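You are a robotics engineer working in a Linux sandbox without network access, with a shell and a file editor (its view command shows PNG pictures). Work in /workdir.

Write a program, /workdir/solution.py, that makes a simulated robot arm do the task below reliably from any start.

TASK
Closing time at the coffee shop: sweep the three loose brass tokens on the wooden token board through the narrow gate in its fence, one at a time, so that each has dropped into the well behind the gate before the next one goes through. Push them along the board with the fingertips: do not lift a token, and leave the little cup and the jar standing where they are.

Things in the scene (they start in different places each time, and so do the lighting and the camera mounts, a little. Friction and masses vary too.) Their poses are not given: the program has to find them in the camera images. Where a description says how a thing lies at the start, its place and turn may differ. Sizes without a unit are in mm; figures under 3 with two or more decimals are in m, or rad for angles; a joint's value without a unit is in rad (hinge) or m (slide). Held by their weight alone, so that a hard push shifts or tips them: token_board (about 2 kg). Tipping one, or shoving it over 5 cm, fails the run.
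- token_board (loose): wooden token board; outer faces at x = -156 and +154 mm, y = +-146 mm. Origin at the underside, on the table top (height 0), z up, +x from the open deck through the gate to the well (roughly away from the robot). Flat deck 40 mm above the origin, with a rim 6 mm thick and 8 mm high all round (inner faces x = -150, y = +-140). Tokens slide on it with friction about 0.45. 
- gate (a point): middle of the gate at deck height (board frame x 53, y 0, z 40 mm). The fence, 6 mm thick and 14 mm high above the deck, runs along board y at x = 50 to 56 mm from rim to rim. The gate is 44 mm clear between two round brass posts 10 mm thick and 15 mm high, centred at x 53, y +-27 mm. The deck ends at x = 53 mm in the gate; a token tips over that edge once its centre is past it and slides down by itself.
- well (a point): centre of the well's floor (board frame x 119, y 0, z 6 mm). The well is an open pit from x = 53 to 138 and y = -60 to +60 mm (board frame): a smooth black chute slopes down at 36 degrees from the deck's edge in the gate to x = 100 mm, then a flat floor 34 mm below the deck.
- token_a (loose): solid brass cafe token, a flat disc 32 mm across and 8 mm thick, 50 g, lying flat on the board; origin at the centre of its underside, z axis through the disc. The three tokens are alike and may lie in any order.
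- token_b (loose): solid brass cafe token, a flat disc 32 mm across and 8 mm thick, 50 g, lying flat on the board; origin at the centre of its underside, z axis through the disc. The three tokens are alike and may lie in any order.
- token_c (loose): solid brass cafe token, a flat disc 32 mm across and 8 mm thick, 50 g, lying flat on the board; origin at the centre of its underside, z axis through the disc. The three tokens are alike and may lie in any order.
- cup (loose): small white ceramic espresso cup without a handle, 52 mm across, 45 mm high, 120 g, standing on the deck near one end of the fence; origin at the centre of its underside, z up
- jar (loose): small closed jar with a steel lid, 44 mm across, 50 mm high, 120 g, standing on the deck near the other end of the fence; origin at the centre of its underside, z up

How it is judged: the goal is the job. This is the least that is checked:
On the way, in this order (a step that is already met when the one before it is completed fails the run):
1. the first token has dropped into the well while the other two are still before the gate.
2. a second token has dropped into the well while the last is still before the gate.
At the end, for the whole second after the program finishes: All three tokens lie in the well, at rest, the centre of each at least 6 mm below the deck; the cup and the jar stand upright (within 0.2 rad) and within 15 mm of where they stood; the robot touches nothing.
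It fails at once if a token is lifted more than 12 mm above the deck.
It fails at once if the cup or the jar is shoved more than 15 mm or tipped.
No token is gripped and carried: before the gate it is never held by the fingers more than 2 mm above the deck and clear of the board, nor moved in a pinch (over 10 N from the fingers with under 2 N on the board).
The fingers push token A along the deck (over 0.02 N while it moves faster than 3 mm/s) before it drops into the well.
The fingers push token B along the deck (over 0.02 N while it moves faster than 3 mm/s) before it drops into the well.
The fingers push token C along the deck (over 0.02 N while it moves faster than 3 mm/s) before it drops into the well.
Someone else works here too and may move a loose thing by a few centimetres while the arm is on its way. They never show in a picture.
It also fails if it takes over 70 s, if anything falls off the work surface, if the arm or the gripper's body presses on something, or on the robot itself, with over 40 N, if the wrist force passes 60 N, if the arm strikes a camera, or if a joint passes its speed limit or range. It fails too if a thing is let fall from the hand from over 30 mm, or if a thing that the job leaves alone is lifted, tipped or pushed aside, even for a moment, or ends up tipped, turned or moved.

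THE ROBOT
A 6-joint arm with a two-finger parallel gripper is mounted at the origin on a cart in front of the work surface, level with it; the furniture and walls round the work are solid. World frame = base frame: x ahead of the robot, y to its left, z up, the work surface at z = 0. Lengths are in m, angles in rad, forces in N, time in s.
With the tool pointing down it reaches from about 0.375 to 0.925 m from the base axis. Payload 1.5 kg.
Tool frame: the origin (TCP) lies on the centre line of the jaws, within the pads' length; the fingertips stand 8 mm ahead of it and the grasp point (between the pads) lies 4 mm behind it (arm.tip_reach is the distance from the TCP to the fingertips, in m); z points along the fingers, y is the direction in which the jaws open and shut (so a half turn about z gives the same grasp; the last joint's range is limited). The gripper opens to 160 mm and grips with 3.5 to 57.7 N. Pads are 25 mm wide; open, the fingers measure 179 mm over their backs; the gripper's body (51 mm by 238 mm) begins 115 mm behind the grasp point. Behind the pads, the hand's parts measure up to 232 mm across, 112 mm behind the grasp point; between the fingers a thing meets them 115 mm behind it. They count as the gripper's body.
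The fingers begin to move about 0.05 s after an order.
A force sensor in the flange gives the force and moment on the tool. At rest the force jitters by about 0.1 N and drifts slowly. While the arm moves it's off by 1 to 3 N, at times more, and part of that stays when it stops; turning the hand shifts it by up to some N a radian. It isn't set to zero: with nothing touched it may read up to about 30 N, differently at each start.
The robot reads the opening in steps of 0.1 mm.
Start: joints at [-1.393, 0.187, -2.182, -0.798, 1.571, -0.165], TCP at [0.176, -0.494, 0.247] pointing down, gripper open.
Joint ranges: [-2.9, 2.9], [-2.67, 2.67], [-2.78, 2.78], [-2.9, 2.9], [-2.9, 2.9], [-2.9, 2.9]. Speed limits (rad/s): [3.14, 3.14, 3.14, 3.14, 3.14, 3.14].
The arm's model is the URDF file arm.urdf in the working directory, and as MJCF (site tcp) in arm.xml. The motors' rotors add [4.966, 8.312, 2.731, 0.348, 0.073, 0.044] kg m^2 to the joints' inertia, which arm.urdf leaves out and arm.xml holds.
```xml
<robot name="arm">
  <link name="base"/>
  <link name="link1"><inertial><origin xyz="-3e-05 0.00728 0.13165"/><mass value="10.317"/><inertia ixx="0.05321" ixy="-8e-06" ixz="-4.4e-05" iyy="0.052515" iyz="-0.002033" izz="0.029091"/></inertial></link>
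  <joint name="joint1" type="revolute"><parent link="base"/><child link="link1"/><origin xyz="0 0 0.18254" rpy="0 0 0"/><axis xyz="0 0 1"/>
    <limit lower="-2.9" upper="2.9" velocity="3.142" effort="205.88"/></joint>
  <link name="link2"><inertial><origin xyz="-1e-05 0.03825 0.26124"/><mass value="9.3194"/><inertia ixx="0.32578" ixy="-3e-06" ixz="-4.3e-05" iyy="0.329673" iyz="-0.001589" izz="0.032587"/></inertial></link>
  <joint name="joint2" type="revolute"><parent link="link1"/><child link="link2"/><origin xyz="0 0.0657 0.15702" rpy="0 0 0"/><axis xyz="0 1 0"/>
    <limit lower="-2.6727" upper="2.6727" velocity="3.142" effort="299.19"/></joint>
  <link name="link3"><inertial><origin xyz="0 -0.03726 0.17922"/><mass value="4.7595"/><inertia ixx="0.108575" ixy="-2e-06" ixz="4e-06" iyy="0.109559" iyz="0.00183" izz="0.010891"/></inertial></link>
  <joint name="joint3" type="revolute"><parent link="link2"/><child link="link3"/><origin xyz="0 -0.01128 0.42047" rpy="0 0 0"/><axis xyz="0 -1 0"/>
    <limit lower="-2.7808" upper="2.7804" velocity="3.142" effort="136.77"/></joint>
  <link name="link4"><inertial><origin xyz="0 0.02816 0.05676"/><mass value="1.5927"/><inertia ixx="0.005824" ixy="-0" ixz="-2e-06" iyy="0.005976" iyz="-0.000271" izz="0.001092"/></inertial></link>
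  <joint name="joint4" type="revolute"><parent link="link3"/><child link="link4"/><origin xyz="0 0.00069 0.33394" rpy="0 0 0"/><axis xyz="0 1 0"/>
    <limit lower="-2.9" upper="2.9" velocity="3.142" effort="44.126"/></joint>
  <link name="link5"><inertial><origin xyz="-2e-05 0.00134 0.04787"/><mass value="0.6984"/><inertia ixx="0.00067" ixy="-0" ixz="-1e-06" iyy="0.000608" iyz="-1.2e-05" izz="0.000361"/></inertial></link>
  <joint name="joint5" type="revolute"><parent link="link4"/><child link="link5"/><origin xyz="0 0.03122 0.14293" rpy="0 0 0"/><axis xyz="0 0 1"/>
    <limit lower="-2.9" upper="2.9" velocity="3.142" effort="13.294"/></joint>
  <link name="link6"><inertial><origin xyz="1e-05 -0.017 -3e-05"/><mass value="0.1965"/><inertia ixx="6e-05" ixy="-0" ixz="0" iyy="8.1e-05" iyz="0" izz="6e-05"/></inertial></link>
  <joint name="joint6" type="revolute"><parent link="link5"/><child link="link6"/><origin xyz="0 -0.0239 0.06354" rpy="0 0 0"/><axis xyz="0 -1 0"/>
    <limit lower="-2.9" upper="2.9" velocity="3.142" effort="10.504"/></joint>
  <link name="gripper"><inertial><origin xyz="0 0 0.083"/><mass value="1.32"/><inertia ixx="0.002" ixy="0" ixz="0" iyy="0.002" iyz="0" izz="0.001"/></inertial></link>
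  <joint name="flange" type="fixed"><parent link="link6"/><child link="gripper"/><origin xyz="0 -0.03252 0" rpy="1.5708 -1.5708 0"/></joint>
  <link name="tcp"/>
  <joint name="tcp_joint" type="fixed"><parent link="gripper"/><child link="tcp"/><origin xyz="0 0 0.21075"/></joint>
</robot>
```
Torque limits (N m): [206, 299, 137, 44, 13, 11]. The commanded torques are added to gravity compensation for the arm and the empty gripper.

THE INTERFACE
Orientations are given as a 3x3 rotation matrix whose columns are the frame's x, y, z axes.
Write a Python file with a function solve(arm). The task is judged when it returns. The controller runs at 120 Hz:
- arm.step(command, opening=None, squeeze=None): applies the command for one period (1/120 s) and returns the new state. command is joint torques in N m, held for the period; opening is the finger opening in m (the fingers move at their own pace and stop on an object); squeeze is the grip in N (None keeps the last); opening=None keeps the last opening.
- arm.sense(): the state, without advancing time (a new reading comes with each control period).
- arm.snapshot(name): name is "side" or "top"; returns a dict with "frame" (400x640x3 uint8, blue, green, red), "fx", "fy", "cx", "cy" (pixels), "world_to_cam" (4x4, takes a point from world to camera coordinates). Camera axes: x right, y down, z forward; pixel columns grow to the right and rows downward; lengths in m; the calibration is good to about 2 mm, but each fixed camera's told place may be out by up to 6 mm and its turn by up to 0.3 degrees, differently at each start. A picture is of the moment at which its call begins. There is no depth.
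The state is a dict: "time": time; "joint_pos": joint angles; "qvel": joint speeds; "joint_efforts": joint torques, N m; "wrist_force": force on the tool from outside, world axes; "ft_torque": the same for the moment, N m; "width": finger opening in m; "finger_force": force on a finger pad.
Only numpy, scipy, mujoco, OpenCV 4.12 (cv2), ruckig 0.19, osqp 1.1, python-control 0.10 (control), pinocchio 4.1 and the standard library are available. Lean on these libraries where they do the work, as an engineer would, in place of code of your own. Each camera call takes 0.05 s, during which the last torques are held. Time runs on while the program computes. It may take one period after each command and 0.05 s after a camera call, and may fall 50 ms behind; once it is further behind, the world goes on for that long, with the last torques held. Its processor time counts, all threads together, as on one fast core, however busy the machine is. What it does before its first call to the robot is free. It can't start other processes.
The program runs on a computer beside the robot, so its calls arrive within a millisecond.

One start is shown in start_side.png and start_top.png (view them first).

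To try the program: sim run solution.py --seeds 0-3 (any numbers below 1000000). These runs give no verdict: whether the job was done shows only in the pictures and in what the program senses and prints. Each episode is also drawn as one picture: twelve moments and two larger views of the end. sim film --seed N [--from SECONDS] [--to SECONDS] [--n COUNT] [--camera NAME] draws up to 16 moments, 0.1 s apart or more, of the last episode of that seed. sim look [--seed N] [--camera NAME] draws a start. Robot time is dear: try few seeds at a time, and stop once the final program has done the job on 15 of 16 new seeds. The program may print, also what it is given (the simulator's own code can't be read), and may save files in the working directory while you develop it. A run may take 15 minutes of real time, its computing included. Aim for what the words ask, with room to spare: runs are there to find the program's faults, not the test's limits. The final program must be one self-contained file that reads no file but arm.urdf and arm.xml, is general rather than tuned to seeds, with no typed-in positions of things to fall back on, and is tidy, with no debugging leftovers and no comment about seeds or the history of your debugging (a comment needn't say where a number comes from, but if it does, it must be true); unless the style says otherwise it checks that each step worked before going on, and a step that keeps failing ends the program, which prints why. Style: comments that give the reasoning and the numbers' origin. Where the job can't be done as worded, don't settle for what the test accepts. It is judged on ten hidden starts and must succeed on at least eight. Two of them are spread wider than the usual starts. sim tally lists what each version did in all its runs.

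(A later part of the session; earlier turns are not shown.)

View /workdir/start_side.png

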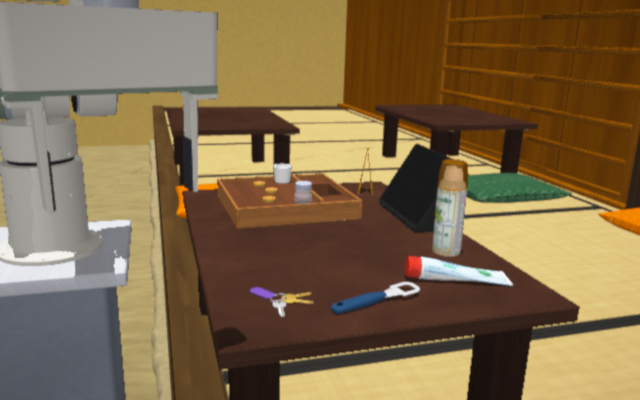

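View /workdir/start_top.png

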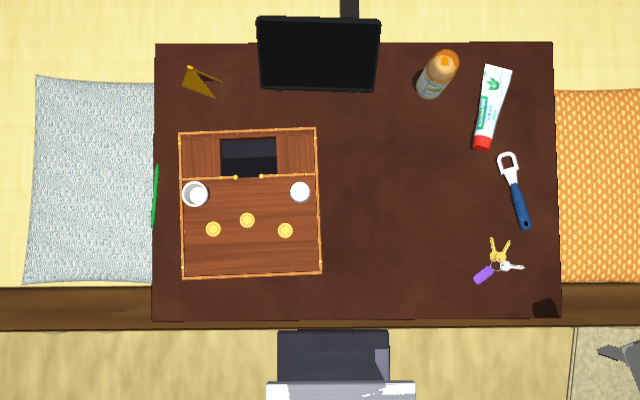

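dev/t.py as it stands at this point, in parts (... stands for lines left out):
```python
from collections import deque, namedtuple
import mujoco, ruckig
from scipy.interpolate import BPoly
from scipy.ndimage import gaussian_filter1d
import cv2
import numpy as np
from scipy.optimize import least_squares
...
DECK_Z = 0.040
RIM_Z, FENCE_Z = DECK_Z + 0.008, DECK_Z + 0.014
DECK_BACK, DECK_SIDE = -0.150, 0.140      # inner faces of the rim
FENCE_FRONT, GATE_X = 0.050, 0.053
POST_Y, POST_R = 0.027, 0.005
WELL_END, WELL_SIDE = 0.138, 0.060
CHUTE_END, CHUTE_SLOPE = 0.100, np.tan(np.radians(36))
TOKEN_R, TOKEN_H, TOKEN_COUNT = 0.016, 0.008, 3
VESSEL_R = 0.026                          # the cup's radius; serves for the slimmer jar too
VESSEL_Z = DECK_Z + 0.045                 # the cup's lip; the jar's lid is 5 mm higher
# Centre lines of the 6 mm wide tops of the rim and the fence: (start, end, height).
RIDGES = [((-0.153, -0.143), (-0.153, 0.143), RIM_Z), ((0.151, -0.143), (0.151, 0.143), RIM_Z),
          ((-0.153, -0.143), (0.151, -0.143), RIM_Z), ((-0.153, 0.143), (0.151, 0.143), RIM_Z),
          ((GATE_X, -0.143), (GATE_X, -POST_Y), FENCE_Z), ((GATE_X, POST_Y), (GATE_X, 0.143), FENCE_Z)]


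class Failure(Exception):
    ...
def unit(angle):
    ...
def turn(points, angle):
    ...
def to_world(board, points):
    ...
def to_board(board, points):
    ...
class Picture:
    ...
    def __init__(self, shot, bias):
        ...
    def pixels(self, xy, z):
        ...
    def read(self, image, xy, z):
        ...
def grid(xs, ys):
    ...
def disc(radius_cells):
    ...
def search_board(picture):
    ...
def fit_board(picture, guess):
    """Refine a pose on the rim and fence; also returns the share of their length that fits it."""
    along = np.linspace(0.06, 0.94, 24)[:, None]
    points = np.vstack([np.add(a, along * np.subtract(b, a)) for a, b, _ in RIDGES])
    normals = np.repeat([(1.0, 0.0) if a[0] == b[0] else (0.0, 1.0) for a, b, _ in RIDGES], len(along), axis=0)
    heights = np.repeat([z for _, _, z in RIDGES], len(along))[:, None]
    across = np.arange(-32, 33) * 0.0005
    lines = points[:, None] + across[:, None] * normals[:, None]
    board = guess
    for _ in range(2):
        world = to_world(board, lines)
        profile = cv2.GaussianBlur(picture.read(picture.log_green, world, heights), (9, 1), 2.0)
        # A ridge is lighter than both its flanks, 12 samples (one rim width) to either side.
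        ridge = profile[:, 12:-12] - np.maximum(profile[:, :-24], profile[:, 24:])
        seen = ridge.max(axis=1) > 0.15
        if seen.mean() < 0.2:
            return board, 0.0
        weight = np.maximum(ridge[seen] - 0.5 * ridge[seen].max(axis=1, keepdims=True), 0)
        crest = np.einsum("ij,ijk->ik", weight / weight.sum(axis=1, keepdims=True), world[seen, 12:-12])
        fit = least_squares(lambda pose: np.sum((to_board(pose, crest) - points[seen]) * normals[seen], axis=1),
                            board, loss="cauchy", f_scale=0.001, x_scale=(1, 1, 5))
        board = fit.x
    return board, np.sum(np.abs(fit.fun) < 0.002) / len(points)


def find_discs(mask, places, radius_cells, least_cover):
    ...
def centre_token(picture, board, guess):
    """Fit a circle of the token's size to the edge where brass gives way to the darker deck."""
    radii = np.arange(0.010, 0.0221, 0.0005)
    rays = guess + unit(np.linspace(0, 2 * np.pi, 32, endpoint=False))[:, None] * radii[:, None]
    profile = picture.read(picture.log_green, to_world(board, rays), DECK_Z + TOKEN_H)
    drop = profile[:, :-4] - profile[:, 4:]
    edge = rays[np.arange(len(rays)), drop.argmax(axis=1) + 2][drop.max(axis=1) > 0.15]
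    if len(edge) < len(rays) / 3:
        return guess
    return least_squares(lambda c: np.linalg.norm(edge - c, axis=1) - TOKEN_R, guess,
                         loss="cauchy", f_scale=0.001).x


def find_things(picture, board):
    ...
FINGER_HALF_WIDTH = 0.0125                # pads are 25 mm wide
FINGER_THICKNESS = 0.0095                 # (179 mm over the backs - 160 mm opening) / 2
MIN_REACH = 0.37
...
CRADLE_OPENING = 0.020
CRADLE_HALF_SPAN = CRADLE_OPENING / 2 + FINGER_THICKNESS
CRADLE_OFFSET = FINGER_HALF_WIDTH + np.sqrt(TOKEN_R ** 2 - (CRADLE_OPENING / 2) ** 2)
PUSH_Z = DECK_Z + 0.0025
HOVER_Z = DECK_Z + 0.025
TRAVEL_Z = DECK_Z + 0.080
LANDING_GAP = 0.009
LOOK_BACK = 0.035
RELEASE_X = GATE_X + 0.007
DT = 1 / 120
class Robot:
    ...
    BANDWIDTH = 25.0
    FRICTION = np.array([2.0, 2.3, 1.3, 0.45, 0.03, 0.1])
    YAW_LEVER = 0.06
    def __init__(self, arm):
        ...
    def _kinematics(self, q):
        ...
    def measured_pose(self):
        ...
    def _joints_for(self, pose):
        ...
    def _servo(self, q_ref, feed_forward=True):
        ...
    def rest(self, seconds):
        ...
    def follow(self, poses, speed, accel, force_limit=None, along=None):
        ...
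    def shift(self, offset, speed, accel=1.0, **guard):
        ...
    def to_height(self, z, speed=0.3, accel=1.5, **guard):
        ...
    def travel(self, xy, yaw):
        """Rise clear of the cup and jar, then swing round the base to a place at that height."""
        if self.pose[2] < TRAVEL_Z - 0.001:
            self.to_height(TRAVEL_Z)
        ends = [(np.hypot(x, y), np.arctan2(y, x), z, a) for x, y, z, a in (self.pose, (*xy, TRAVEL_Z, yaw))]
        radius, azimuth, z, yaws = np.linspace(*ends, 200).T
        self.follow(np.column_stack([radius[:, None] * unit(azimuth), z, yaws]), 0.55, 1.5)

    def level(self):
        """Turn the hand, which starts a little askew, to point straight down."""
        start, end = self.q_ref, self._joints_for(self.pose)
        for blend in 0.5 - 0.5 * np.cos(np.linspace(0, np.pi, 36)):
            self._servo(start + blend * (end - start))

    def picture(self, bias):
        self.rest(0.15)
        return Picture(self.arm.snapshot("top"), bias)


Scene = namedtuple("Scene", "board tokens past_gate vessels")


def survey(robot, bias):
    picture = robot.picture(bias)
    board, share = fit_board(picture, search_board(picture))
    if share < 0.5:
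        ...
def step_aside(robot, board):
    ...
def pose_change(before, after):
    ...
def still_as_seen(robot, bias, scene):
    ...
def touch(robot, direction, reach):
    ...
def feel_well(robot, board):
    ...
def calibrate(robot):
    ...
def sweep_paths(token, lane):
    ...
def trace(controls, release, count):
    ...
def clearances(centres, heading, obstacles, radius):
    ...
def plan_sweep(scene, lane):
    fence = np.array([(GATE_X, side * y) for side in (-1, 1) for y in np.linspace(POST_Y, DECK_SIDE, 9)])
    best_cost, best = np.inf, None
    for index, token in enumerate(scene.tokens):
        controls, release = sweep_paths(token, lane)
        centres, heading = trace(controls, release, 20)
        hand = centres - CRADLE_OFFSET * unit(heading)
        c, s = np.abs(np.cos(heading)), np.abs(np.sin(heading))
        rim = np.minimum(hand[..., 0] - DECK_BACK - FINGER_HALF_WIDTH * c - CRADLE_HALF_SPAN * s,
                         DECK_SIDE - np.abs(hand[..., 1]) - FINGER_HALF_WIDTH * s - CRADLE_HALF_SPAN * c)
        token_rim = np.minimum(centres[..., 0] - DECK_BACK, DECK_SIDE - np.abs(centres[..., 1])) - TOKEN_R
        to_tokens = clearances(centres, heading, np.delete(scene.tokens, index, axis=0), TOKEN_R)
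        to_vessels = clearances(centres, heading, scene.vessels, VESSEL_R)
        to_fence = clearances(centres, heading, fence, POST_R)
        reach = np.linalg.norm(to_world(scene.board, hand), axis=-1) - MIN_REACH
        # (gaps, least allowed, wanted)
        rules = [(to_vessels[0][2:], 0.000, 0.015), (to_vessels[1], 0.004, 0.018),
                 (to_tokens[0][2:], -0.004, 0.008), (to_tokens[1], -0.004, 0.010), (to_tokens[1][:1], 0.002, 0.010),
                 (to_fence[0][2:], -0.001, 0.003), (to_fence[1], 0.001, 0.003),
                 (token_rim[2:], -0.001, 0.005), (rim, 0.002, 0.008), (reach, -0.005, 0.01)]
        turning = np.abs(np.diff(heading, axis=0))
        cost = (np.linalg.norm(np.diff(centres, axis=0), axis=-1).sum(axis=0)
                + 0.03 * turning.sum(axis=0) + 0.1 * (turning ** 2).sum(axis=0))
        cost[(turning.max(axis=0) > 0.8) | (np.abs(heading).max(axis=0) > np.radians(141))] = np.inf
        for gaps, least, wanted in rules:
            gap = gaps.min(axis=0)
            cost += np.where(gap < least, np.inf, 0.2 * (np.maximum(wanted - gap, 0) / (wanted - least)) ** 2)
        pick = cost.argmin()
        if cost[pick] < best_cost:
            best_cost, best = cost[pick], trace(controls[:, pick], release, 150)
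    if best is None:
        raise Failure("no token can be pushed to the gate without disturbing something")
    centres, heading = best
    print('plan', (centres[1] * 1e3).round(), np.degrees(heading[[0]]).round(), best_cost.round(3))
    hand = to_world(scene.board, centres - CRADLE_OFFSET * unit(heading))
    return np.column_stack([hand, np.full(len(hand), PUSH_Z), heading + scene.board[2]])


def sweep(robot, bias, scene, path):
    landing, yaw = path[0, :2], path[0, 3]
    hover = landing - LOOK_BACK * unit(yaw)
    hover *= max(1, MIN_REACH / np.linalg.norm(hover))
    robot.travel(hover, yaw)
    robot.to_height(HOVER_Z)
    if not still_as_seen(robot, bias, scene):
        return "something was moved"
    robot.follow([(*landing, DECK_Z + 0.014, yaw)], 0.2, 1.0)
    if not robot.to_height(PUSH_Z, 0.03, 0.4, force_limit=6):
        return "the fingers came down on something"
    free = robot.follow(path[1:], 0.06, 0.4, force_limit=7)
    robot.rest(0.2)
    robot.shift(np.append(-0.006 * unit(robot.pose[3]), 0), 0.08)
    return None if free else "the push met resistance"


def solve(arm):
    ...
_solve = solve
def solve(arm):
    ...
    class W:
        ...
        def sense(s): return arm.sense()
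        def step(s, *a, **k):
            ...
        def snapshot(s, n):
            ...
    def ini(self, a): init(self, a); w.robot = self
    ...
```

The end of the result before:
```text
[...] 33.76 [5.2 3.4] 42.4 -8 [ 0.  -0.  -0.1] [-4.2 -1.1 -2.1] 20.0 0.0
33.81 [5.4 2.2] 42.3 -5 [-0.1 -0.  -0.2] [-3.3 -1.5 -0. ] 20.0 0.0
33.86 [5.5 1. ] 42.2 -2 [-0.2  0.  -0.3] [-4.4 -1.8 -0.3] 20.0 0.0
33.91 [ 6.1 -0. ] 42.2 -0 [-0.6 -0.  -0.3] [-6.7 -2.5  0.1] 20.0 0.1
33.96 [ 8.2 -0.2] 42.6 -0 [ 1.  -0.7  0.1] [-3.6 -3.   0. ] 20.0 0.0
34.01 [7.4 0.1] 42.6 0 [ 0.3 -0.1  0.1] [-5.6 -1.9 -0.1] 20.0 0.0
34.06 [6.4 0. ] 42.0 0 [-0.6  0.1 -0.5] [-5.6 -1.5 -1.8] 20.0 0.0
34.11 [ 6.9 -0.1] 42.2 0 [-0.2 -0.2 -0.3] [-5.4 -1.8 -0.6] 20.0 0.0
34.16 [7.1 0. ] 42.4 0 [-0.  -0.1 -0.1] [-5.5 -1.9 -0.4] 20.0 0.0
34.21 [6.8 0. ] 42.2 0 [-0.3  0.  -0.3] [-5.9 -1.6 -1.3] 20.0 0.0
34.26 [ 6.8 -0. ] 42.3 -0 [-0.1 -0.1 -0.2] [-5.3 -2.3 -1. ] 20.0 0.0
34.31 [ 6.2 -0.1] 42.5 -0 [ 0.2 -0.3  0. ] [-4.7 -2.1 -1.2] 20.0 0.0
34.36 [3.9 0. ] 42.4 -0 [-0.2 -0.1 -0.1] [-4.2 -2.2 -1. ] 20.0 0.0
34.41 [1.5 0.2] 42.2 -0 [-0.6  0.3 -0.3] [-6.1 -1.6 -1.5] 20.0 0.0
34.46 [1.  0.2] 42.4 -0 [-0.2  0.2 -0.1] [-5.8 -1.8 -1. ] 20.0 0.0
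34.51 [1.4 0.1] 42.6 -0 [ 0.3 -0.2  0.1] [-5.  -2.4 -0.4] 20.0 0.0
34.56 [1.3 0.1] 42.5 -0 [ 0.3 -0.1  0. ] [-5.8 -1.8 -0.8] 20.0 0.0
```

```bash
cd /workdir; cat > solution.py <<'E'
"""Sweep three tokens through the gate of the token board into its well.

1. The top camera finds the board, the tokens, the cup and the jar.
2. The camera's told pose may put things up to 13 mm out (6 mm, plus 0.3 degrees over
   1.3 m), and the gate leaves a token only 6 mm a side. So the fingers first feel the
   walls of the empty well, which gives the camera's error.
3. Each token is pushed, never gripped, nested against the edges of the slightly parted
   fingers, along a curve that keeps clear of everything else.
4. Three tokens in a row (96 mm) do not fit the well's length (85 mm), so they are sent
   through the gate on different slants, and a queue on the chute is pushed apart.
The board is looked at again before the fingers go down and after every push.

Units are m, rad, N and s. A pose of the board is (x, y, yaw) in the world.
"""
from collections import deque, namedtuple

import cv2
import mujoco
import numpy as np
import ruckig
from scipy.interpolate import BPoly
from scipy.ndimage import gaussian_filter1d
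from scipy.optimize import least_squares

cv2.setNumThreads(1)    # all threads count towards the computing time, so more gain nothing

# ---- The board in its own frame, and the things on it, from the task's description ----
DECK_Z = 0.040
RIM_Z, FENCE_Z = DECK_Z + 0.008, DECK_Z + 0.014
DECK_BACK, DECK_SIDE = -0.150, 0.140      # inner faces of the rim
GATE_X, POST_Y, POST_R = 0.053, 0.027, 0.005
WELL_END, WELL_SIDE, WELL_FLOOR_Z = 0.138, 0.060, 0.006
CHUTE_SLOPE = np.tan(np.radians(36))
TOKEN_R, TOKEN_H, TOKEN_COUNT = 0.016, 0.008, 3
VESSEL_R = 0.026                          # the cup's radius; serves for the slimmer jar too
VESSEL_Z = DECK_Z + 0.045                 # the cup's lip; the jar's lid is 5 mm higher
# Centre lines of the 6 mm wide tops of the rim and the fence: (start, end, height).
RIDGES = [((-0.153, -0.143), (-0.153, 0.143), RIM_Z), ((0.151, -0.143), (0.151, 0.143), RIM_Z),
          ((-0.153, -0.143), (0.151, -0.143), RIM_Z), ((-0.153, 0.143), (0.151, 0.143), RIM_Z),
          ((GATE_X, -0.143), (GATE_X, -POST_Y), FENCE_Z), ((GATE_X, POST_Y), (GATE_X, 0.143), FENCE_Z)]

# ---- The robot, from its description ----
DT = 1 / 120
FINGER_HALF_WIDTH = 0.0125                # the pads are 25 mm wide
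FINGER_THICKNESS = 0.0095                 # (179 mm over the backs - 160 mm opening) / 2
MIN_REACH = 0.375

# ---- How the job is done ----
# Two edges 18 mm apart hold a token for any push within asin(9/16) = 34 degrees of the
# hand's heading, and the fingers (37 mm over their backs) still fit the 44 mm gate.
CRADLE_OPENING = 0.018
CRADLE_HALF_SPAN = CRADLE_OPENING / 2 + FINGER_THICKNESS
CRADLE_OFFSET = FINGER_HALF_WIDTH + np.sqrt(TOKEN_R ** 2 - (CRADLE_OPENING / 2) ** 2)   # hand to token centre
PUSH_Z = DECK_Z + 0.0025                  # fingertips off the deck, yet low on the token's 8 mm edge
HOVER_Z = DECK_Z + 0.025                  # 10 mm above the posts
TRAVEL_Z = DECK_Z + 0.075                 # 25 mm above the jar
LANDING_GAP = 0.007                       # the fingers come down this far short of the token
RELEASE_X = GATE_X + 0.010                # the token tips at GATE_X, before the hand has slowed much
# Lanes through the gate: (y where the token crosses it, direction). On this slant the
# token passes the nearer post with (27 - 2) cos 22 - 21 = 2 mm to spare.
LEFT_LANE, MIDDLE_LANE, RIGHT_LANE = (0.002, np.radians(22)), (0.0, 0.0), (-0.002, np.radians(-22))
# A token lying on the chute at this x has its centre 12 mm below the deck: twice what is asked.
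DROPPED_X = 0.076
BUMP_FORCE = 5.0                          # above the sensor's 1 to 3 N error in motion
TIME_LIMIT, ROUND_TIME = 70.0, 10.0       # ROUND_TIME covers one push and the look after it

# The board's pose, and board-frame centres of the tokens before and behind the gate and of the cup and jar.
Scene = namedtuple("Scene", "board tokens past_gate vessels")


class Failure(Exception):
    """The job cannot be carried on; the message says why."""


class Setback(Exception):
    """A step went wrong and may be tried again after a fresh look."""


# ================================ Geometry ================================

def unit(angle):
    return np.stack([np.cos(angle), np.sin(angle)], axis=-1)


def turn(points, angle):
    c, s = np.cos(angle), np.sin(angle)
    return np.asarray(points) @ np.array([[c, s], [-s, c]])


def to_world(board, points):
    return turn(points, board[2]) + board[:2]


def to_board(board, points):
    return turn(np.asarray(points) - board[:2], -board[2])


def board_shift(before, after):
    """About how far the board's rim, 0.15 m from its centre, moved between two poses."""
    return np.linalg.norm((after - before) * (1, 1, 0.15))


def well_height(x):
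    """Height of the chute, or of the floor beyond it, at board-frame x."""
    return np.clip(DECK_Z - (x - GATE_X) * CHUTE_SLOPE, WELL_FLOOR_Z, DECK_Z)


def grid(xs, ys):
    return np.stack(np.meshgrid(xs, ys, indexing="ij"), axis=-1)


# ================================ Vision ================================

class Picture:
    """A picture from the top camera that is read at world points.

    `bias` is the true (x, y) of a thing minus the one that the camera's told pose gives.
    """

    def __init__(self, shot, bias):
        self.bgr = shot["frame"].astype(np.float32)
        lens = np.array([[shot["fx"], 0, shot["cx"]], [0, shot["fy"], shot["cy"]], [0, 0, 1]])
        self.matrix = lens @ np.asarray(shot["world_to_cam"])[:3]
        self.matrix[:, 3] -= self.matrix[:, :2] @ bias
        # A shadow scales the brightness, so contrasts in its logarithm stay the same.
        # In green, brass and the pale rim stand out well from the red-brown wood.
        self.log_green = np.log(self.bgr[..., 1] + 10)

    def read(self, image, xy, z):
        """`image` at a 2-D array of world points `xy` at height(s) `z`."""
        h = xy @ self.matrix[:, :2].T + np.multiply.outer(z, self.matrix[:, 2]) + self.matrix[:, 3]
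        pixels = (h[..., :2] / h[..., 2:]).astype(np.float32)
        return cv2.remap(image, pixels, None, cv2.INTER_LINEAR, borderMode=cv2.BORDER_REPLICATE)

    def materials(self, xy, z):
        """Masks of where the points show brass, and something colourless (cup, jar or robot).

        Colour ratios outlast shadows. Read off the pictures: green/red is about 0.55 on the
        deck, 0.65 on the rim and over 0.75 on brass; blue/red is under 0.5 on all three and
        over 0.9 on the cup and jar. The brightness floors leave out the black well.
        """
        blue, green, red = cv2.split(self.read(self.bgr, xy, z))
        return (green > 0.7 * red) & (blue < 0.72 * green) & (red > 70), (blue > 0.75 * red) & (red > 60)


def search_board(picture):
    """The board's rough pose: the best match of its drawn outline anywhere in front of the robot."""
    cell, half = 0.004, 56          # 56 cells span the board's half diagonal of 0.213 m
    # The top-hat keeps only light lines under 5 px wide; the rim is about 3 px wide.
    ridges = np.minimum(cv2.morphologyEx(picture.log_green, cv2.MORPH_TOPHAT, np.ones((5, 5))), 0.5)
    places = grid(np.arange(0.15, 1.0, cell), np.arange(-0.6, 0.6, cell))
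    plan = picture.read(cv2.GaussianBlur(ridges, (0, 0), 1.5), places, RIM_Z)
    best_score, best = -np.inf, None
    for yaw in np.radians(np.arange(-60, 61, 3)):       # the well lies roughly away from the robot
        outline = np.zeros((2 * half + 1, 2 * half + 1), np.float32)
        for start, end, _ in RIDGES:
            a, b = np.rint(turn([start, end], yaw) / cell + half).astype(int)[:, ::-1].tolist()
            cv2.line(outline, a, b, 1.0)
        match = cv2.matchTemplate(plan, cv2.GaussianBlur(outline, (0, 0), 1.0), cv2.TM_CCOEFF_NORMED)
        _, score, _, (col, row) = cv2.minMaxLoc(match)
        if score > best_score:
            best_score, best = score, np.append(places[row + half, col + half], yaw)
    return best


def fit_board(picture, board):
    """Refine a pose on the rim and fence; also returns the share of them seen within 2 mm of it."""
    along = np.linspace(0.06, 0.94, 24)[:, None]
    points = np.vstack([np.add(a, along * np.subtract(b, a)) for a, b, _ in RIDGES])
    normals = np.repeat([(1.0, 0.0) if a[0] == b[0] else (0.0, 1.0) for a, b, _ in RIDGES], len(along), axis=0)
    heights = np.repeat([z for _, _, z in RIDGES], len(along))[:, None]
    crossings = points[:, None] + 0.0005 * np.arange(-32, 33)[:, None] * normals[:, None]
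    for _ in range(2):
        world = to_world(board, crossings)
        profile = cv2.GaussianBlur(picture.read(picture.log_green, world, heights), (9, 1), 2.0)
        # A ridge is lighter than both its flanks, 12 samples (one rim width) to either side.
        ridge = profile[:, 12:-12] - np.maximum(profile[:, :-24], profile[:, 24:])
        seen = ridge.max(axis=1) > 0.15
        if seen.mean() < 0.2:
            return board, 0.0
        weight = np.maximum(ridge[seen] - 0.5 * ridge[seen].max(axis=1, keepdims=True), 0)
        crest = np.einsum("ij,ijk->ik", weight / weight.sum(axis=1, keepdims=True), world[seen, 12:-12])
        fit = least_squares(lambda pose: np.sum((to_board(pose, crest) - points[seen]) * normals[seen], axis=1),
                            board, loss="cauchy", f_scale=0.001, x_scale=(1, 1, 5))
        board = fit.x
    return board, np.sum(np.abs(fit.fun) < 0.002) / len(points)


def disc(radius):
    steps = np.arange(-int(radius), int(radius) + 1)
    return (np.linalg.norm(grid(steps, steps), axis=-1) <= radius).astype(np.uint8)


def find_discs(mask, places, radius):
    """The places where `mask` covers about half a disc of `radius` cells or more."""
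    kernel = disc(radius) / disc(radius).sum()
    mask, found = mask.astype(np.float32), []
    while True:
        cover = cv2.filter2D(mask, -1, kernel, borderType=cv2.BORDER_CONSTANT)
        _, best, _, (col, row) = cv2.minMaxLoc(cv2.GaussianBlur(cover, (0, 0), 1.0))
        if best < 0.45:
            return np.reshape(found, (-1, 2))
        found.append(places[row, col])
        cv2.circle(mask, (col, row), round(radius), 0.0, -1)     # so that it counts only once


def centre_token(picture, board, guess):
    """Fit a circle of the token's size to the edge where brass gives way to the darker deck."""
    radii = TOKEN_R + 0.0005 * np.arange(-12, 13)
    rays = guess + unit(np.linspace(0, 2 * np.pi, 32, endpoint=False))[:, None] * radii[:, None]
    profile = picture.read(picture.log_green, to_world(board, rays), DECK_Z + TOKEN_H)
    drop = profile[:, :-4] - profile[:, 4:]
    edge = rays[np.arange(len(rays)), drop.argmax(axis=1) + 2][drop.max(axis=1) > 0.15]
    if len(edge) < len(rays) / 3:
        return guess
    return least_squares(lambda centre: np.linalg.norm(edge - centre, axis=1) - TOKEN_R, guess,
                         loss="cauchy", f_scale=0.001).x


def read_scene(picture):
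    """The scene in a picture with the arm out of the way, or None if the board is not made out."""
    board, share = fit_board(picture, search_board(picture))
    if share < 0.5:
        return None
    cell = 0.002        # about one pixel
    places = grid(np.arange(DECK_BACK, WELL_END + 0.008, cell), np.arange(-DECK_SIDE, DECK_SIDE + cell / 2, cell))
    world = to_world(board, places)
    brass, _ = picture.materials(world, well_height(places[..., 0]) + TOKEN_H)
    # Closing bridges the copper-coloured ring on a token's face.
    brass = cv2.morphologyEx(brass.astype(np.uint8), cv2.MORPH_CLOSE, disc(1.5))
    tokens = find_discs(brass, places, TOKEN_R / cell)
    before = tokens[:, 0] < GATE_X
    _, colourless = picture.materials(world, VESSEL_Z)
    return Scene(board, np.reshape([centre_token(picture, board, t) for t in tokens[before]], (-1, 2)),
                 tokens[~before], find_discs(colourless & (places[..., 0] < GATE_X), places, VESSEL_R / cell))


def contradicts(picture, scene):
    """Whether a picture in which the arm hides part of the board shows that something has moved."""
    board, share = fit_board(picture, scene.board)
    if share < 0.25 or board_shift(scene.board, board) > 0.003:
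        return True
    # A ring just inside a thing's outline shows bare deck once the thing is gone.
    ring = unit(np.linspace(0, 2 * np.pi, 32, endpoint=False))[None]
    for centres, radius, z in ((scene.tokens, 0.014, DECK_Z + TOKEN_H), (scene.vessels, 0.017, VESSEL_Z)):
        for centre in centres:
            _, green, red = cv2.split(picture.read(picture.bgr, to_world(scene.board, centre + radius * ring), z))
            if np.mean(green < 0.62 * red) > 0.3:
                return True
    return False


# ================================ Motion ================================

class Robot:
    """Moves the hand, pointing straight down, through poses (x, y, fingertip height, yaw)."""

    BANDWIDTH = 25.0        # rad/s; a thirtieth of the control rate
    # About three quarters of the torque that each joint took to keep moving slowly in a trial.
    FRICTION = np.array([2.0, 2.3, 1.3, 0.45, 0.03, 0.1])
    YAW_LEVER = 0.06        # path length per rad of yaw, so that one speed limit covers both

    def __init__(self, arm):
        self.arm = arm
        self.model = mujoco.MjModel.from_xml_path("arm.xml")
        self.model.opt.gravity[:] = 0       # the arm compensates gravity itself
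        self.data = mujoco.MjData(self.model)
        self.state = arm.sense()
        self.q_ref = np.array(self.state["joint_pos"])
        self.v_ref = np.zeros(6)
        self.integral = np.zeros(6)
        self.opening = CRADLE_OPENING
        self.forces = deque([np.array(self.state["wrist_force"])] * 24, maxlen=24)
        self.pose = self.measured_pose()

    def _kinematics(self, q):
        self.data.qpos[:] = q
        mujoco.mj_kinematics(self.model, self.data)
        mujoco.mj_comPos(self.model, self.data)
        jacobian = np.zeros((6, 6))
        mujoco.mj_jacSite(self.model, self.data, jacobian[:3], jacobian[3:], 0)
        axes = self.data.site_xmat[0].reshape(3, 3)
        return self.data.site_xpos[0] + self.arm.tip_reach * axes[:, 2], axes, jacobian

    def measured_pose(self):
        tip, axes, _ = self._kinematics(self.state["joint_pos"])
        return np.append(tip, np.arctan2(axes[1, 0], axes[0, 0]))

    def _joints_for(self, pose):
        """Inverse kinematics; two Newton steps suffice, as the last reference is close by."""
        c, s = unit(pose[3])
        wanted = np.array([[c, s, 0], [s, -c, 0], [0, 0, -1]])
        q = self.q_ref.copy()
        for _ in range(2):
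            tip, axes, jacobian = self._kinematics(q)
            twist = 0.5 * np.cross(axes.T, wanted.T).sum(axis=0)
            q += np.linalg.solve(jacobian, np.append(pose[:3] - tip, twist))
        return q

    def _servo(self, q_next):
        """One period of computed-torque PID control that takes the reference on to `q_next`."""
        v_next = (q_next - self.q_ref) / DT
        error = self.q_ref - self.state["joint_pos"]
        self.integral += error * DT
        w = self.BANDWIDTH
        accel = ((v_next - self.v_ref) / DT + 1.8 * w * ((v_next + self.v_ref) / 2 - self.state["qvel"])
                 + w ** 2 * error + 0.15 * w ** 3 * self.integral)
        self.data.qpos[:], self.data.qvel[:] = self.state["joint_pos"], self.state["qvel"]
        mujoco.mj_forward(self.model, self.data)
        torque = np.zeros(6)
        mujoco.mj_mulM(self.model, self.data, torque, accel)
        torque += self.data.qfrc_bias + self.FRICTION * np.tanh(v_next / 0.01)
        self.q_ref, self.v_ref = q_next, v_next
        self.state = self.arm.step(torque, opening=self.opening)
        self.forces.append(np.array(self.state["wrist_force"]))

    def level(self):
        """Turn the hand, which starts a little askew, to point straight down."""
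        start, end = self.q_ref, self._joints_for(self.pose)
        for blend in 0.5 - 0.5 * np.cos(np.linspace(0, np.pi, 30)):
            self._servo(start + blend * (end - start))

    def rest(self, seconds):
        """Hold still; returns the force on the hand at the end."""
        self.v_ref = np.zeros(6)
        for _ in range(round(seconds / DT)):
            self._servo(self.q_ref)
        return np.mean(list(self.forces)[-8:], axis=0)

    def _force_jump(self):
        """The force now minus that of 0.1 to 0.2 s ago.

        The sensor's zero wanders by several N as the hand moves and turns, but slowly,
        whereas running into the board builds up force within a few periods.
        """
        forces = np.array(self.forces)
        return forces[-3:].mean(axis=0) - forces[:12].mean(axis=0)

    def follow(self, poses, speed, accel, stop=None):
        """Run through `poses`. Returns False if `stop(force jump)` cut the move short."""
        path = np.vstack([self.pose, poses])
        arc = np.append(0, np.cumsum(np.linalg.norm(np.diff(path, axis=0) * (1, 1, 1, self.YAW_LEVER), axis=1)))
        limits, profile = ruckig.InputParameter(1), ruckig.Trajectory(1)
        limits.target_position = [arc[-1]]
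        limits.max_velocity, limits.max_acceleration, limits.max_jerk = [speed], [accel], [15 * accel]
        ruckig.Ruckig(1).calculate(limits, profile)
        times = np.clip(np.arange(-4, profile.duration / DT + 5) * DT, 0, profile.duration)
        progress = [profile.at_time(t)[0][0] for t in times]
        samples = np.column_stack([np.interp(progress, arc, column) for column in path.T])
        # A little smoothing keeps the path's corners from jolting the arm.
        for pose in gaussian_filter1d(samples, 2.5, axis=0, mode="nearest"):
            self.pose = pose
            self._servo(self._joints_for(pose))
            if stop and stop(self._force_jump()):
                self.v_ref = np.zeros(6)
                return False
        return True

    def guarded(self, poses, speed, accel, mishap):
        """A move that should meet nothing heavier than a token. Backs off 3 mm if it does."""
        self.rest(0.1)
        if not self.follow(poses, speed, accel, lambda jump: np.linalg.norm(jump) > BUMP_FORCE):
            jump = self._force_jump()
            self.follow([self.pose + np.append(0.003 * jump / np.linalg.norm(jump), 0)], 0.05, 1.0)
            raise Setback(mishap)

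    def slide(self, offset, speed=0.08, accel=1.0, stop=None):
        return self.follow([self.pose + (*offset, 0, 0)], speed, accel, stop)

    def at_height(self, z):
        return np.array([*self.pose[:2], z, self.pose[3]])

    def to_height(self, z):
        self.follow([self.at_height(z)], 0.35, 2.0)

    def travel(self, xy, yaw):
        """Rise clear of the cup and jar, then swing round the base to a place at that height."""
        if self.pose[2] < TRAVEL_Z - 0.001:
            self.to_height(TRAVEL_Z)
        ends = [(np.hypot(x, y), np.arctan2(y, x), z, a) for x, y, z, a in (self.pose, (*xy, TRAVEL_Z, yaw))]
        radius, azimuth, z, yaws = np.linspace(*ends, 200).T
        # A mostly turning move is slowed so that the last joint stays under 2 of its 3.14 rad/s.
        swing = abs(yaws[-1] - yaws[0] - azimuth[-1] + azimuth[0])
        length = max(np.linalg.norm(xy - self.pose[:2]), self.YAW_LEVER * abs(yaw - self.pose[3]), 0.01)
        speed = min(0.55, 2.0 * length / max(swing, 0.01))
        self.follow(np.column_stack([radius[:, None] * unit(azimuth), z, yaws]), speed, 1.5)

    def picture(self, bias):
        self.rest(0.1)      # the torques are held during the call, so the arm must be still
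        return Picture(self.arm.snapshot("top"), bias)


# ================================ Planning a push ================================

def trace(controls, skew, release, count):
    """Token centres and hand headings along cubic Bezier curves that run on straight to `release`.

    The first sample is where the fingers land. The heading starts `skew` off the
    direction of travel and lines up with it on the way.
    """
    curve = BPoly(controls[:, None], [0, 1])
    u = np.linspace(0, 1, count)
    centres, tangent = curve(u), curve.derivative()(u)
    heading = np.unwrap(np.arctan2(tangent[..., 1], tangent[..., 0]), axis=0) + np.multiply.outer(1 - u, skew)
    landing = centres[:1] - LANDING_GAP * unit(heading[:1])
    through = np.linspace(centres[-1], release, 6)[1:]
    return (np.concatenate([landing, centres, through]),
            np.concatenate([heading[:1], heading, np.repeat(heading[-1:], len(through), axis=0)]))


def gaps_to(obstacles, radius, centres, heading):
    """Gaps from the token, and from the fingers behind it, to the nearest of some round obstacles."""
    dx, dy = obstacles[:, 0] - centres[..., :1], obstacles[:, 1] - centres[..., 1:]
    c, s = np.cos(heading)[..., None], np.sin(heading)[..., None]
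    ahead = np.maximum(np.abs(dx * c + dy * s + CRADLE_OFFSET) - FINGER_HALF_WIDTH, 0)
    aside = np.maximum(np.abs(dy * c - dx * s) - CRADLE_HALF_SPAN, 0)
    return (np.sqrt((dx ** 2 + dy ** 2).min(axis=-1, initial=1)) - TOKEN_R - radius,
            np.sqrt((ahead ** 2 + aside ** 2).min(axis=-1, initial=1)) - radius)


def path_costs(scene, index, centres, heading):
    """Cost of each path for token `index`: its length, plus charges for turning and for tight gaps."""
    hand = centres - CRADLE_OFFSET * unit(heading)
    c, s = np.abs(np.cos(heading)), np.abs(np.sin(heading))
    fingers_rim = np.minimum(hand[..., 0] - DECK_BACK - FINGER_HALF_WIDTH * c - CRADLE_HALF_SPAN * s,
                             DECK_SIDE - np.abs(hand[..., 1]) - FINGER_HALF_WIDTH * s - CRADLE_HALF_SPAN * c)
    token_rim = np.minimum(centres[..., 0] - DECK_BACK, DECK_SIDE - np.abs(centres[..., 1])) - TOKEN_R
    # The fence counts as a row of posts, too close together for a token or the hand to enter.
    fence = np.array([(GATE_X, side * y) for side in (-1, 1) for y in np.arange(POST_Y, 0.09, 0.015)])
    token_fence, fingers_fence = gaps_to(fence, POST_R, centres, heading)
    token_vessel, fingers_vessel = gaps_to(scene.vessels, VESSEL_R, centres, heading)
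    token_token, fingers_token = gaps_to(np.delete(scene.tokens, index, axis=0), TOKEN_R, centres, heading)
    reach = np.linalg.norm(to_world(scene.board, hand), axis=-1) - MIN_REACH
    # (gaps, least allowed, wanted). The cup and jar must never be touched; another token may
    # be brushed but not landed on. Where the token lies now ([:2]) is not the path's fault.
    rules = [(token_vessel[2:], 0.001, 0.015), (fingers_vessel, 0.004, 0.018),
             (token_token[2:], -0.004, 0.008), (fingers_token, -0.004, 0.010), (fingers_token[:1], 0.002, 0.010),
             (token_fence[2:], -0.001, 0.002), (fingers_fence, 0.001, 0.003),
             (token_rim[2:], -0.001, 0.005), (fingers_rim, 0.0015, 0.008), (reach, -0.012, 0.005)]
    turning = np.abs(np.diff(heading, axis=0))
    cost = (np.linalg.norm(np.diff(centres, axis=0), axis=-1) + 0.03 * turning + 0.1 * turning ** 2).sum(axis=0)
    # No cusps or loops, and the last joint (the hand's yaw against the arm) within 2.7 of its 2.9 rad.
    world = to_world(scene.board, hand)
    wrist = np.abs(heading + scene.board[2] - np.arctan2(world[..., 1], world[..., 0])) + 0.2
    cost[(turning.max(axis=0) > 0.8) | (np.abs(heading[-1]) > np.pi) | (wrist.max(axis=0) > 2.7)] = np.inf
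    for gaps, least, wanted in rules:
        gap = gaps.min(axis=0)
        cost += np.where(gap < least, np.inf, 0.2 * (np.maximum(wanted - gap, 0) / (wanted - least)) ** 2)
    return cost


def open_lanes(past_gate):
    """The lanes that lead away from the tokens already in the well."""
    if len(past_gate) == 0:
        return [LEFT_LANE, RIGHT_LANE]
    highest = past_gate[past_gate[:, 0].argmin()]
    return [RIGHT_LANE if highest[1] > 0 else LEFT_LANE]


def plan_push(robot, scene, lanes):
    """Hand poses for the cheapest push of any token down one of `lanes`, or None if there is none."""
    handles = (0.012, 0.03, 0.06)
    first, out, into, skew = (v.ravel() for v in np.meshgrid(np.radians(np.arange(-140, 141, 10)), handles, handles,
                                                             np.radians([-18, 0, 18])))
    best_cost, best = np.inf, None
    for index, token in enumerate(scene.tokens):
        for lane_y, slant in lanes:
            # The curve ends 22 mm before the gate, as the token comes level with the posts.
            gate = np.array([GATE_X, lane_y])
            entry = gate - np.clip(GATE_X - token[0] - 0.02, 0.002, 0.022) * unit(slant)
            release = gate + (RELEASE_X - GATE_X) * unit(slant)
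            controls = np.stack(np.broadcast_arrays(token, token + out[:, None] * unit(first),
                                                    entry - into[:, None] * unit(slant), entry))
            cost = path_costs(scene, index, *trace(controls, skew, release, 20)) + 0.15 * np.abs(skew)
            pick = cost.argmin()
            if cost[pick] < best_cost:
                best_cost, best = cost[pick], trace(controls[:, pick], skew[pick], release, 150)
            robot.rest(3 * DT)      # keeps the controller running through the search
    if best is None:
        return None
    centres, heading = best
    hand = to_world(scene.board, centres - CRADLE_OFFSET * unit(heading))
    return np.column_stack([hand, np.full(len(hand), PUSH_Z), heading + scene.board[2]])


# ================================ The job ================================

def survey(robot, bias, board=None):
    """Swing the arm off the `board` (if it is over it) and take stock of everything on it."""
    for margin in np.radians([20, 35, 45]):     # 20 degrees clears the 238 mm wide hand; more is for retries
        if board is not None:
            corners = to_world(board, [end for ridge in RIDGES for end in ridge[:2]])
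            # Always to the right, where the arm starts, and no further round than its start.
            azimuth = max(np.arctan2(corners[:, 1], corners[:, 0]).min() - margin, np.radians(-70))
            robot.travel(0.45 * unit(azimuth), azimuth / 2)
        scene = read_scene(robot.picture(bias))
        # Tokens in the well may hide one another, but none of the others may be missing.
        if (scene and len(scene.vessels) == 2 and len(scene.tokens) + len(scene.past_gate) <= TOKEN_COUNT
                and (len(scene.tokens) == TOKEN_COUNT or len(scene.past_gate) > 0)):
            return scene
    raise Failure("the board, its tokens, the cup and the jar cannot all be made out")


def confirm(robot, bias, scene):
    if contradicts(robot.picture(bias), scene):
        raise Setback("something was moved while the arm was on its way")


def touch(robot, direction, reach):
    """Feel for a wall; returns the hand's (x, y) at contact.

    At 15 mm/s the force stays at a few N, too little to slide the 2 kg board.
    """
    against = -np.append(direction, 0)
    robot.rest(0.1)
    if robot.slide(reach * direction, 0.015, 0.3, stop=lambda jump: jump @ against > 2.5):
        raise Setback("a wall of the well was not where it was seen")
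    contact = robot.measured_pose()[:2]
    pressed = robot.rest(0.1)
    robot.slide(-0.004 * direction)
    if (pressed - robot.rest(0.1)) @ against < 0.7:      # a real contact lets go on backing off
        raise Setback("a wall of the well was not felt clearly")
    return contact


def feel_well(robot, scene):
    """The camera's bias, from touching the well's end wall and both its sides."""
    board = scene.board
    ahead, left = unit(board[2]), unit(board[2] + np.pi / 2)
    # Parted by 60 mm at x = 105 mm and 9 mm deep, the fingers have 20 mm to each wall
    # and more to the chute: enough for the camera's 13 mm.
    robot.opening = 0.060
    robot.travel(to_world(board, (0.105, 0)), board[2])
    confirm(robot, np.zeros(2), scene)
    robot.to_height(HOVER_Z)
    robot.guarded([robot.at_height(DECK_Z - 0.009)], 0.04, 0.5, "the fingers missed the well")
    end = touch(robot, ahead, 0.040)
    one_side = touch(robot, left, 0.040)
    play = 2 * (WELL_SIDE - FINGER_THICKNESS) - robot.state["width"]
    robot.slide(-(play - 0.009) * left)
    other_side = touch(robot, -left, 0.010)
    if abs((one_side - other_side) @ left - play) > 0.003:
        raise Setback("the well did not feel as wide as it is")
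    return turn((to_board(board, end)[0] + FINGER_HALF_WIDTH - WELL_END,
                 to_board(board, (one_side + other_side) / 2)[1]), board[2])


def calibrate(robot):
    """Returns the camera's bias and the scene as corrected by it."""
    scene = survey(robot, np.zeros(2))
    for _ in range(3):
        try:
            bias = feel_well(robot, scene)
        except Setback as setback:
            print(f"Trying again: {setback}.")
            bias = None
        robot.to_height(TRAVEL_Z)
        robot.opening = CRADLE_OPENING
        before, scene = scene, survey(robot, np.zeros(2), scene.board)
        # The touches only hold if the board lay still between the two pictures.
        if bias is not None and board_shift(before.board, scene.board) < 0.002:
            return bias, scene._replace(board=scene.board + (*bias, 0))
    raise Failure("the camera could not be checked against the well's walls")


def push_token(robot, bias, scene):
    path = plan_push(robot, scene, open_lanes(scene.past_gate))
    if path is None:
        path = plan_push(robot, scene, [MIDDLE_LANE, LEFT_LANE, RIGHT_LANE])
    if path is None:
        raise Failure("no token can be pushed to the gate without disturbing something")
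    landing, yaw = path[0, :2], path[0, 3]
    # A last look from 35 mm further back, where the hand's body leaves the token in view.
    hover = landing - 0.035 * unit(yaw)
    hover *= max(1, MIN_REACH / np.linalg.norm(hover))
    room = np.linalg.norm(to_world(scene.board, scene.vessels) - hover, axis=1).min()
    if room < VESSEL_R + 0.035:     # the fingers' corners reach 22 mm
        hover = landing
    robot.travel(hover, yaw)
    robot.to_height(HOVER_Z)
    confirm(robot, bias, scene)
    robot.follow([(*landing, DECK_Z + TOKEN_H + 0.008, yaw)], 0.2, 1.5)
    robot.guarded(path[:1], 0.03, 0.5, "the fingers came down on something")
    robot.guarded(path[1:], 0.08, 0.8, "the push met resistance")
    robot.slide(-0.005 * unit(robot.pose[3]))       # so that rising fingers cannot drag a token up


def clear_chute(robot, bias, scene):
    """Push a token that props up a queue on the chute sideways, so that the queue slides down."""
    queue = scene.past_gate[np.argsort(scene.past_gate[:, 0])]
    # The highest token is still between the posts and cannot go sideways; the next one can.
    x, y = queue[min(1, len(queue) - 1)]
    side = 1.0 if y > queue[0, 1] else -1.0
    # The back of a shut finger pushes. Its uphill edge stays 2 mm above the chute and
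    # 3 mm uphill of the token's centre, so that it reaches down to the token's edge.
    uphill = min(x - 0.003, WELL_END - 2 * FINGER_HALF_WIDTH - 0.005)
    contact = TOKEN_R + FINGER_THICKNESS
    start = np.clip(y - side * (contact + 0.006), -0.046, 0.046)    # 4 mm or more off the side walls
    finish = side * (WELL_SIDE - TOKEN_R - 0.005 - contact)
    robot.opening = 0.0
    robot.travel(to_world(scene.board, (uphill + FINGER_HALF_WIDTH, start)), scene.board[2])
    confirm(robot, bias, scene)
    robot.to_height(HOVER_Z - 0.010)
    robot.guarded([robot.at_height(well_height(uphill) + 0.002)], 0.04, 0.5, "the fingers came down on something")
    robot.guarded([robot.pose + (*turn((0, finish - start), scene.board[2]), 0, 0)], 0.05, 0.5,
                  "the token on the chute did not give way")
    robot.slide(turn((0, -side * 0.005), scene.board[2]))


def sweep_tokens(robot):
    robot.level()
    bias, scene = calibrate(robot)
    setbacks = 0
    while True:
        # The next token only goes once those before it are well down in the well.
        queued = np.any(scene.past_gate[:, 0] < DROPPED_X)
        if not queued and len(scene.tokens) == 0:
            return
        if setbacks > 3:
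            raise Failure("too many pushes came to nothing")
        if robot.state["time"] > TIME_LIMIT - ROUND_TIME:
            raise Failure("there is no time left for another push")
        try:
            (clear_chute if queued else push_token)(robot, bias, scene)
        except Setback as setback:
            print(f"Trying again: {setback}.")
        robot.to_height(TRAVEL_Z)
        robot.opening = CRADLE_OPENING
        before, scene = scene, survey(robot, bias, scene.board)
        if len(scene.tokens) >= len(before.tokens):
            setbacks += 1


def solve(arm):
    robot = Robot(arm)
    try:
        sweep_tokens(robot)
        print("All three tokens are in the well.")
    except Failure as failure:
        print(f"Stopped: {failure}.")
    robot.rest(0.2)
E
cat > dev/wrap.py <<'E'

_rs, _pp, _cal, _touch = read_scene, plan_push, calibrate, touch
_W = []
def mm(a, n=0): return (np.asarray(a) * 1e3).round(n).tolist()
def read_scene(p):
    s = _rs(p)
    print('%.1f' % _W[0].sense()['time'], 'scene', s and (mm(s.board), mm(s.tokens), mm(s.past_gate), mm(s.vessels)))
    return s
def calibrate(r):
    b, s = _cal(r); print('bias', mm(b, 1)); return b, s
_solve = solve
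def solve(arm):
    import pickle, time, os
    class W:
        tip_reach = arm.tip_reach
        shots = []; log = []
        def sense(s): return arm.sense()
        def step(s, *a, **k):
            st = arm.step(*a, **k); s.log.append(np.r_[st['time'], st['joint_pos'], st['wrist_force'], st['width'], st['finger_force'], s.robot.q_ref]); return st
        def snapshot(s, n):
            r = arm.snapshot(n); s.shots.append((arm.sense()['time'], r)); return r
    w = W(); init = Robot.__init__; _W.append(w)
    def ini(self, a): init(self, a); w.robot = self
    Robot.__init__ = ini
    try: _solve(w)
    finally:
        name = 'dev/rec/%d_%d.pkl' % (time.time(), abs(w.log[0][7]*1e3))
        pickle.dump((w.shots, np.array(w.log)), open(name, 'wb')); print(name)
E
cat solution.py dev/wrap.py > dev/t.py; sim run dev/t.py --seeds 2-5
```

```text
seed 2: ran (36.24 s, 0.32 s of it while the program computed)
  peaks (forces smoothed over 0.04 s; joint_speed as a share of its limit): {'wrist_N': 4.57, 'joint_speed': 0.65}
  printed:
    0.5 scene ([567.0, 109.0, -287.0], [[-68.0, 74.0], [-70.0, -78.0], [-67.0, -5.0]], [], [[16.0, 110.0], [14.0, -112.0]])
    11.8 scene ([567.0, 109.0, -287.0], [[-68.0, 74.0], [-70.0, -78.0], [-67.0, -5.0]], [], [[16.0, 110.0], [14.0, -112.0]])
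    bias [-4.9, -2.0]
    19.4 scene ([562.0, 107.0, -287.0], [[-68.0, 74.0], [-70.0, -78.0]], [[118.0, 4.0]], [[16.0, 108.0], [14.0, -112.0]])
    27.3 scene ([562.0, 107.0, -287.0], [[-70.0, -78.0]], [[100.0, -14.0], [122.0, 8.0]], [[16.0, 110.0], [14.0, -112.0]])
    34.7 scene ([562.0, 107.0, -287.0], [], [[122.0, 8.0], [120.0, -24.0], [92.0, 16.0]], [[16.0, 110.0], [14.0, -112.0]])
    All three tokens are in the well.
    dev/rec/1799222016_586.pkl
seed 3: ran (37.18 s, 0.32 s of it while the program computed)
  peaks (forces smoothed over 0.04 s; joint_speed as a share of its limit): {'wrist_N': 5.33, 'joint_speed': 0.44}
  printed:
    0.5 scene ([583.0, -28.0, 59.0], [[-63.0, 5.0], [-78.0, -67.0], [-91.0, 65.0]], [], [[14.0, -112.0], [18.0, 108.0]])
    12.6 scene ([583.0, -28.0, 59.0], [[-63.0, 5.0], [-78.0, -67.0], [-91.0, 65.0]], [], [[14.0, -112.0], [18.0, 108.0]])
    bias [-0.3, 4.9]
    20.2 scene ([583.0, -23.0, 59.0], [[-78.0, -67.0], [-91.0, 65.0]], [[122.0, -6.0]], [[14.0, -112.0], [18.0, 108.0]])
    27.7 scene ([583.0, -23.0, 59.0], [[-91.0, 65.0]], [[98.0, 14.0], [122.0, -6.0]], [[14.0, -112.0], [18.0, 108.0]])
    35.7 scene ([583.0, -23.0, 59.0], [], [[92.0, -14.0], [122.0, -4.0], [122.0, 28.0]], [[14.0, -112.0], [18.0, 108.0]])
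    All three tokens are in the well.
    dev/rec/1799222017_7120.pkl
seed 4: ran (36.0 s, 0.32 s of it while the program computed)
  peaks (forces smoothed over 0.04 s; joint_speed as a share of its limit): {'wrist_N': 5.19, 'joint_speed': 0.6}
  printed:
    0.5 scene ([521.0, -2.0, -299.0], [[-54.0, -67.0], [-61.0, 7.0], [-67.0, 63.0]], [], [[16.0, -108.0], [14.0, 110.0]])
    12.3 scene ([521.0, -2.0, -299.0], [[-54.0, -67.0], [-67.0, 63.0], [-61.0, 7.0]], [], [[16.0, -108.0], [14.0, 110.0]])
    bias [6.2, -1.5]
    19.8 scene ([527.0, -3.0, -299.0], [[-54.0, -67.0], [-67.0, 63.0]], [[116.0, -4.0]], [[16.0, -108.0], [14.0, 110.0]])
    26.9 scene ([527.0, -3.0, -299.0], [[-67.0, 63.0]], [[98.0, 16.0], [120.0, -8.0]], [[16.0, -108.0], [14.0, 110.0]])
    34.5 scene ([527.0, -3.0, -299.0], [], [[120.0, -6.0], [122.0, 26.0], [92.0, -18.0]], [[16.0, -108.0], [14.0, 110.0]])
    All three tokens are in the well.
    dev/rec/1799222021_17662.pkl
seed 5: ran (38.68 s, 0.43 s of it while the program computed)
  peaks (forces smoothed over 0.04 s; joint_speed as a share of its limit): {'wrist_N': 4.37, 'joint_speed': 0.57}
  printed:
    0.5 scene ([513.0, 37.0, -153.0], [[-92.0, 64.0], [-65.0, -74.0], [-67.0, -9.0]], [], [[18.0, 108.0], [12.0, -106.0]])
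    12.1 scene ([513.0, 37.0, -153.0], [[-92.0, 64.0], [-65.0, -75.0], [-67.0, -9.0]], [], [[18.0, 108.0], [12.0, -106.0]])
    bias [1.3, 0.3]
    19.6 scene ([514.0, 38.0, -153.0], [[-65.0, -75.0], [-92.0, 64.0]], [[116.0, 6.0]], [[18.0, 108.0], [12.0, -106.0]])
    27.5 scene ([514.0, 38.0, -153.0], [[-65.0, -75.0]], [[122.0, -22.0], [120.0, 10.0]], [[18.0, 108.0], [12.0, -106.0]])
    35.4 scene ([514.0, 38.0, -153.0], [], [[110.0, -6.0], [124.0, -26.0], [124.0, 12.0], [90.0, -8.0]], [[18.0, 108.0], [12.0, -106.0]])
    36.4 scene ([514.0, 38.0, -153.0], [], [[110.0, -6.0], [124.0, -26.0], [124.0, 12.0], [90.0, -8.0]], [[18.0, 108.0], [12.0, -106.0]])
    37.2 scene ([514.0, 38.0, -153.0], [], [[110.0, -6.0], [124.0, -26.0], [124.0, 12.0], [90.0, -8.0]], [[18.0, 108.0], [12.0, -106.0]])
    Stopped: the board, its tokens, the cup and the jar cannot all be made out.
    dev/rec/1799222019_2884.pkl
seed 2 drawn, picture: /workdir/pics/film_8_2.png
seed 3 drawn, picture: /workdir/pics/film_8_3.png
seed 4 drawn, picture: /workdir/pics/film_8_4.png
seed 5 drawn, picture: /workdir/pics/film_8_5.png
4 run
```

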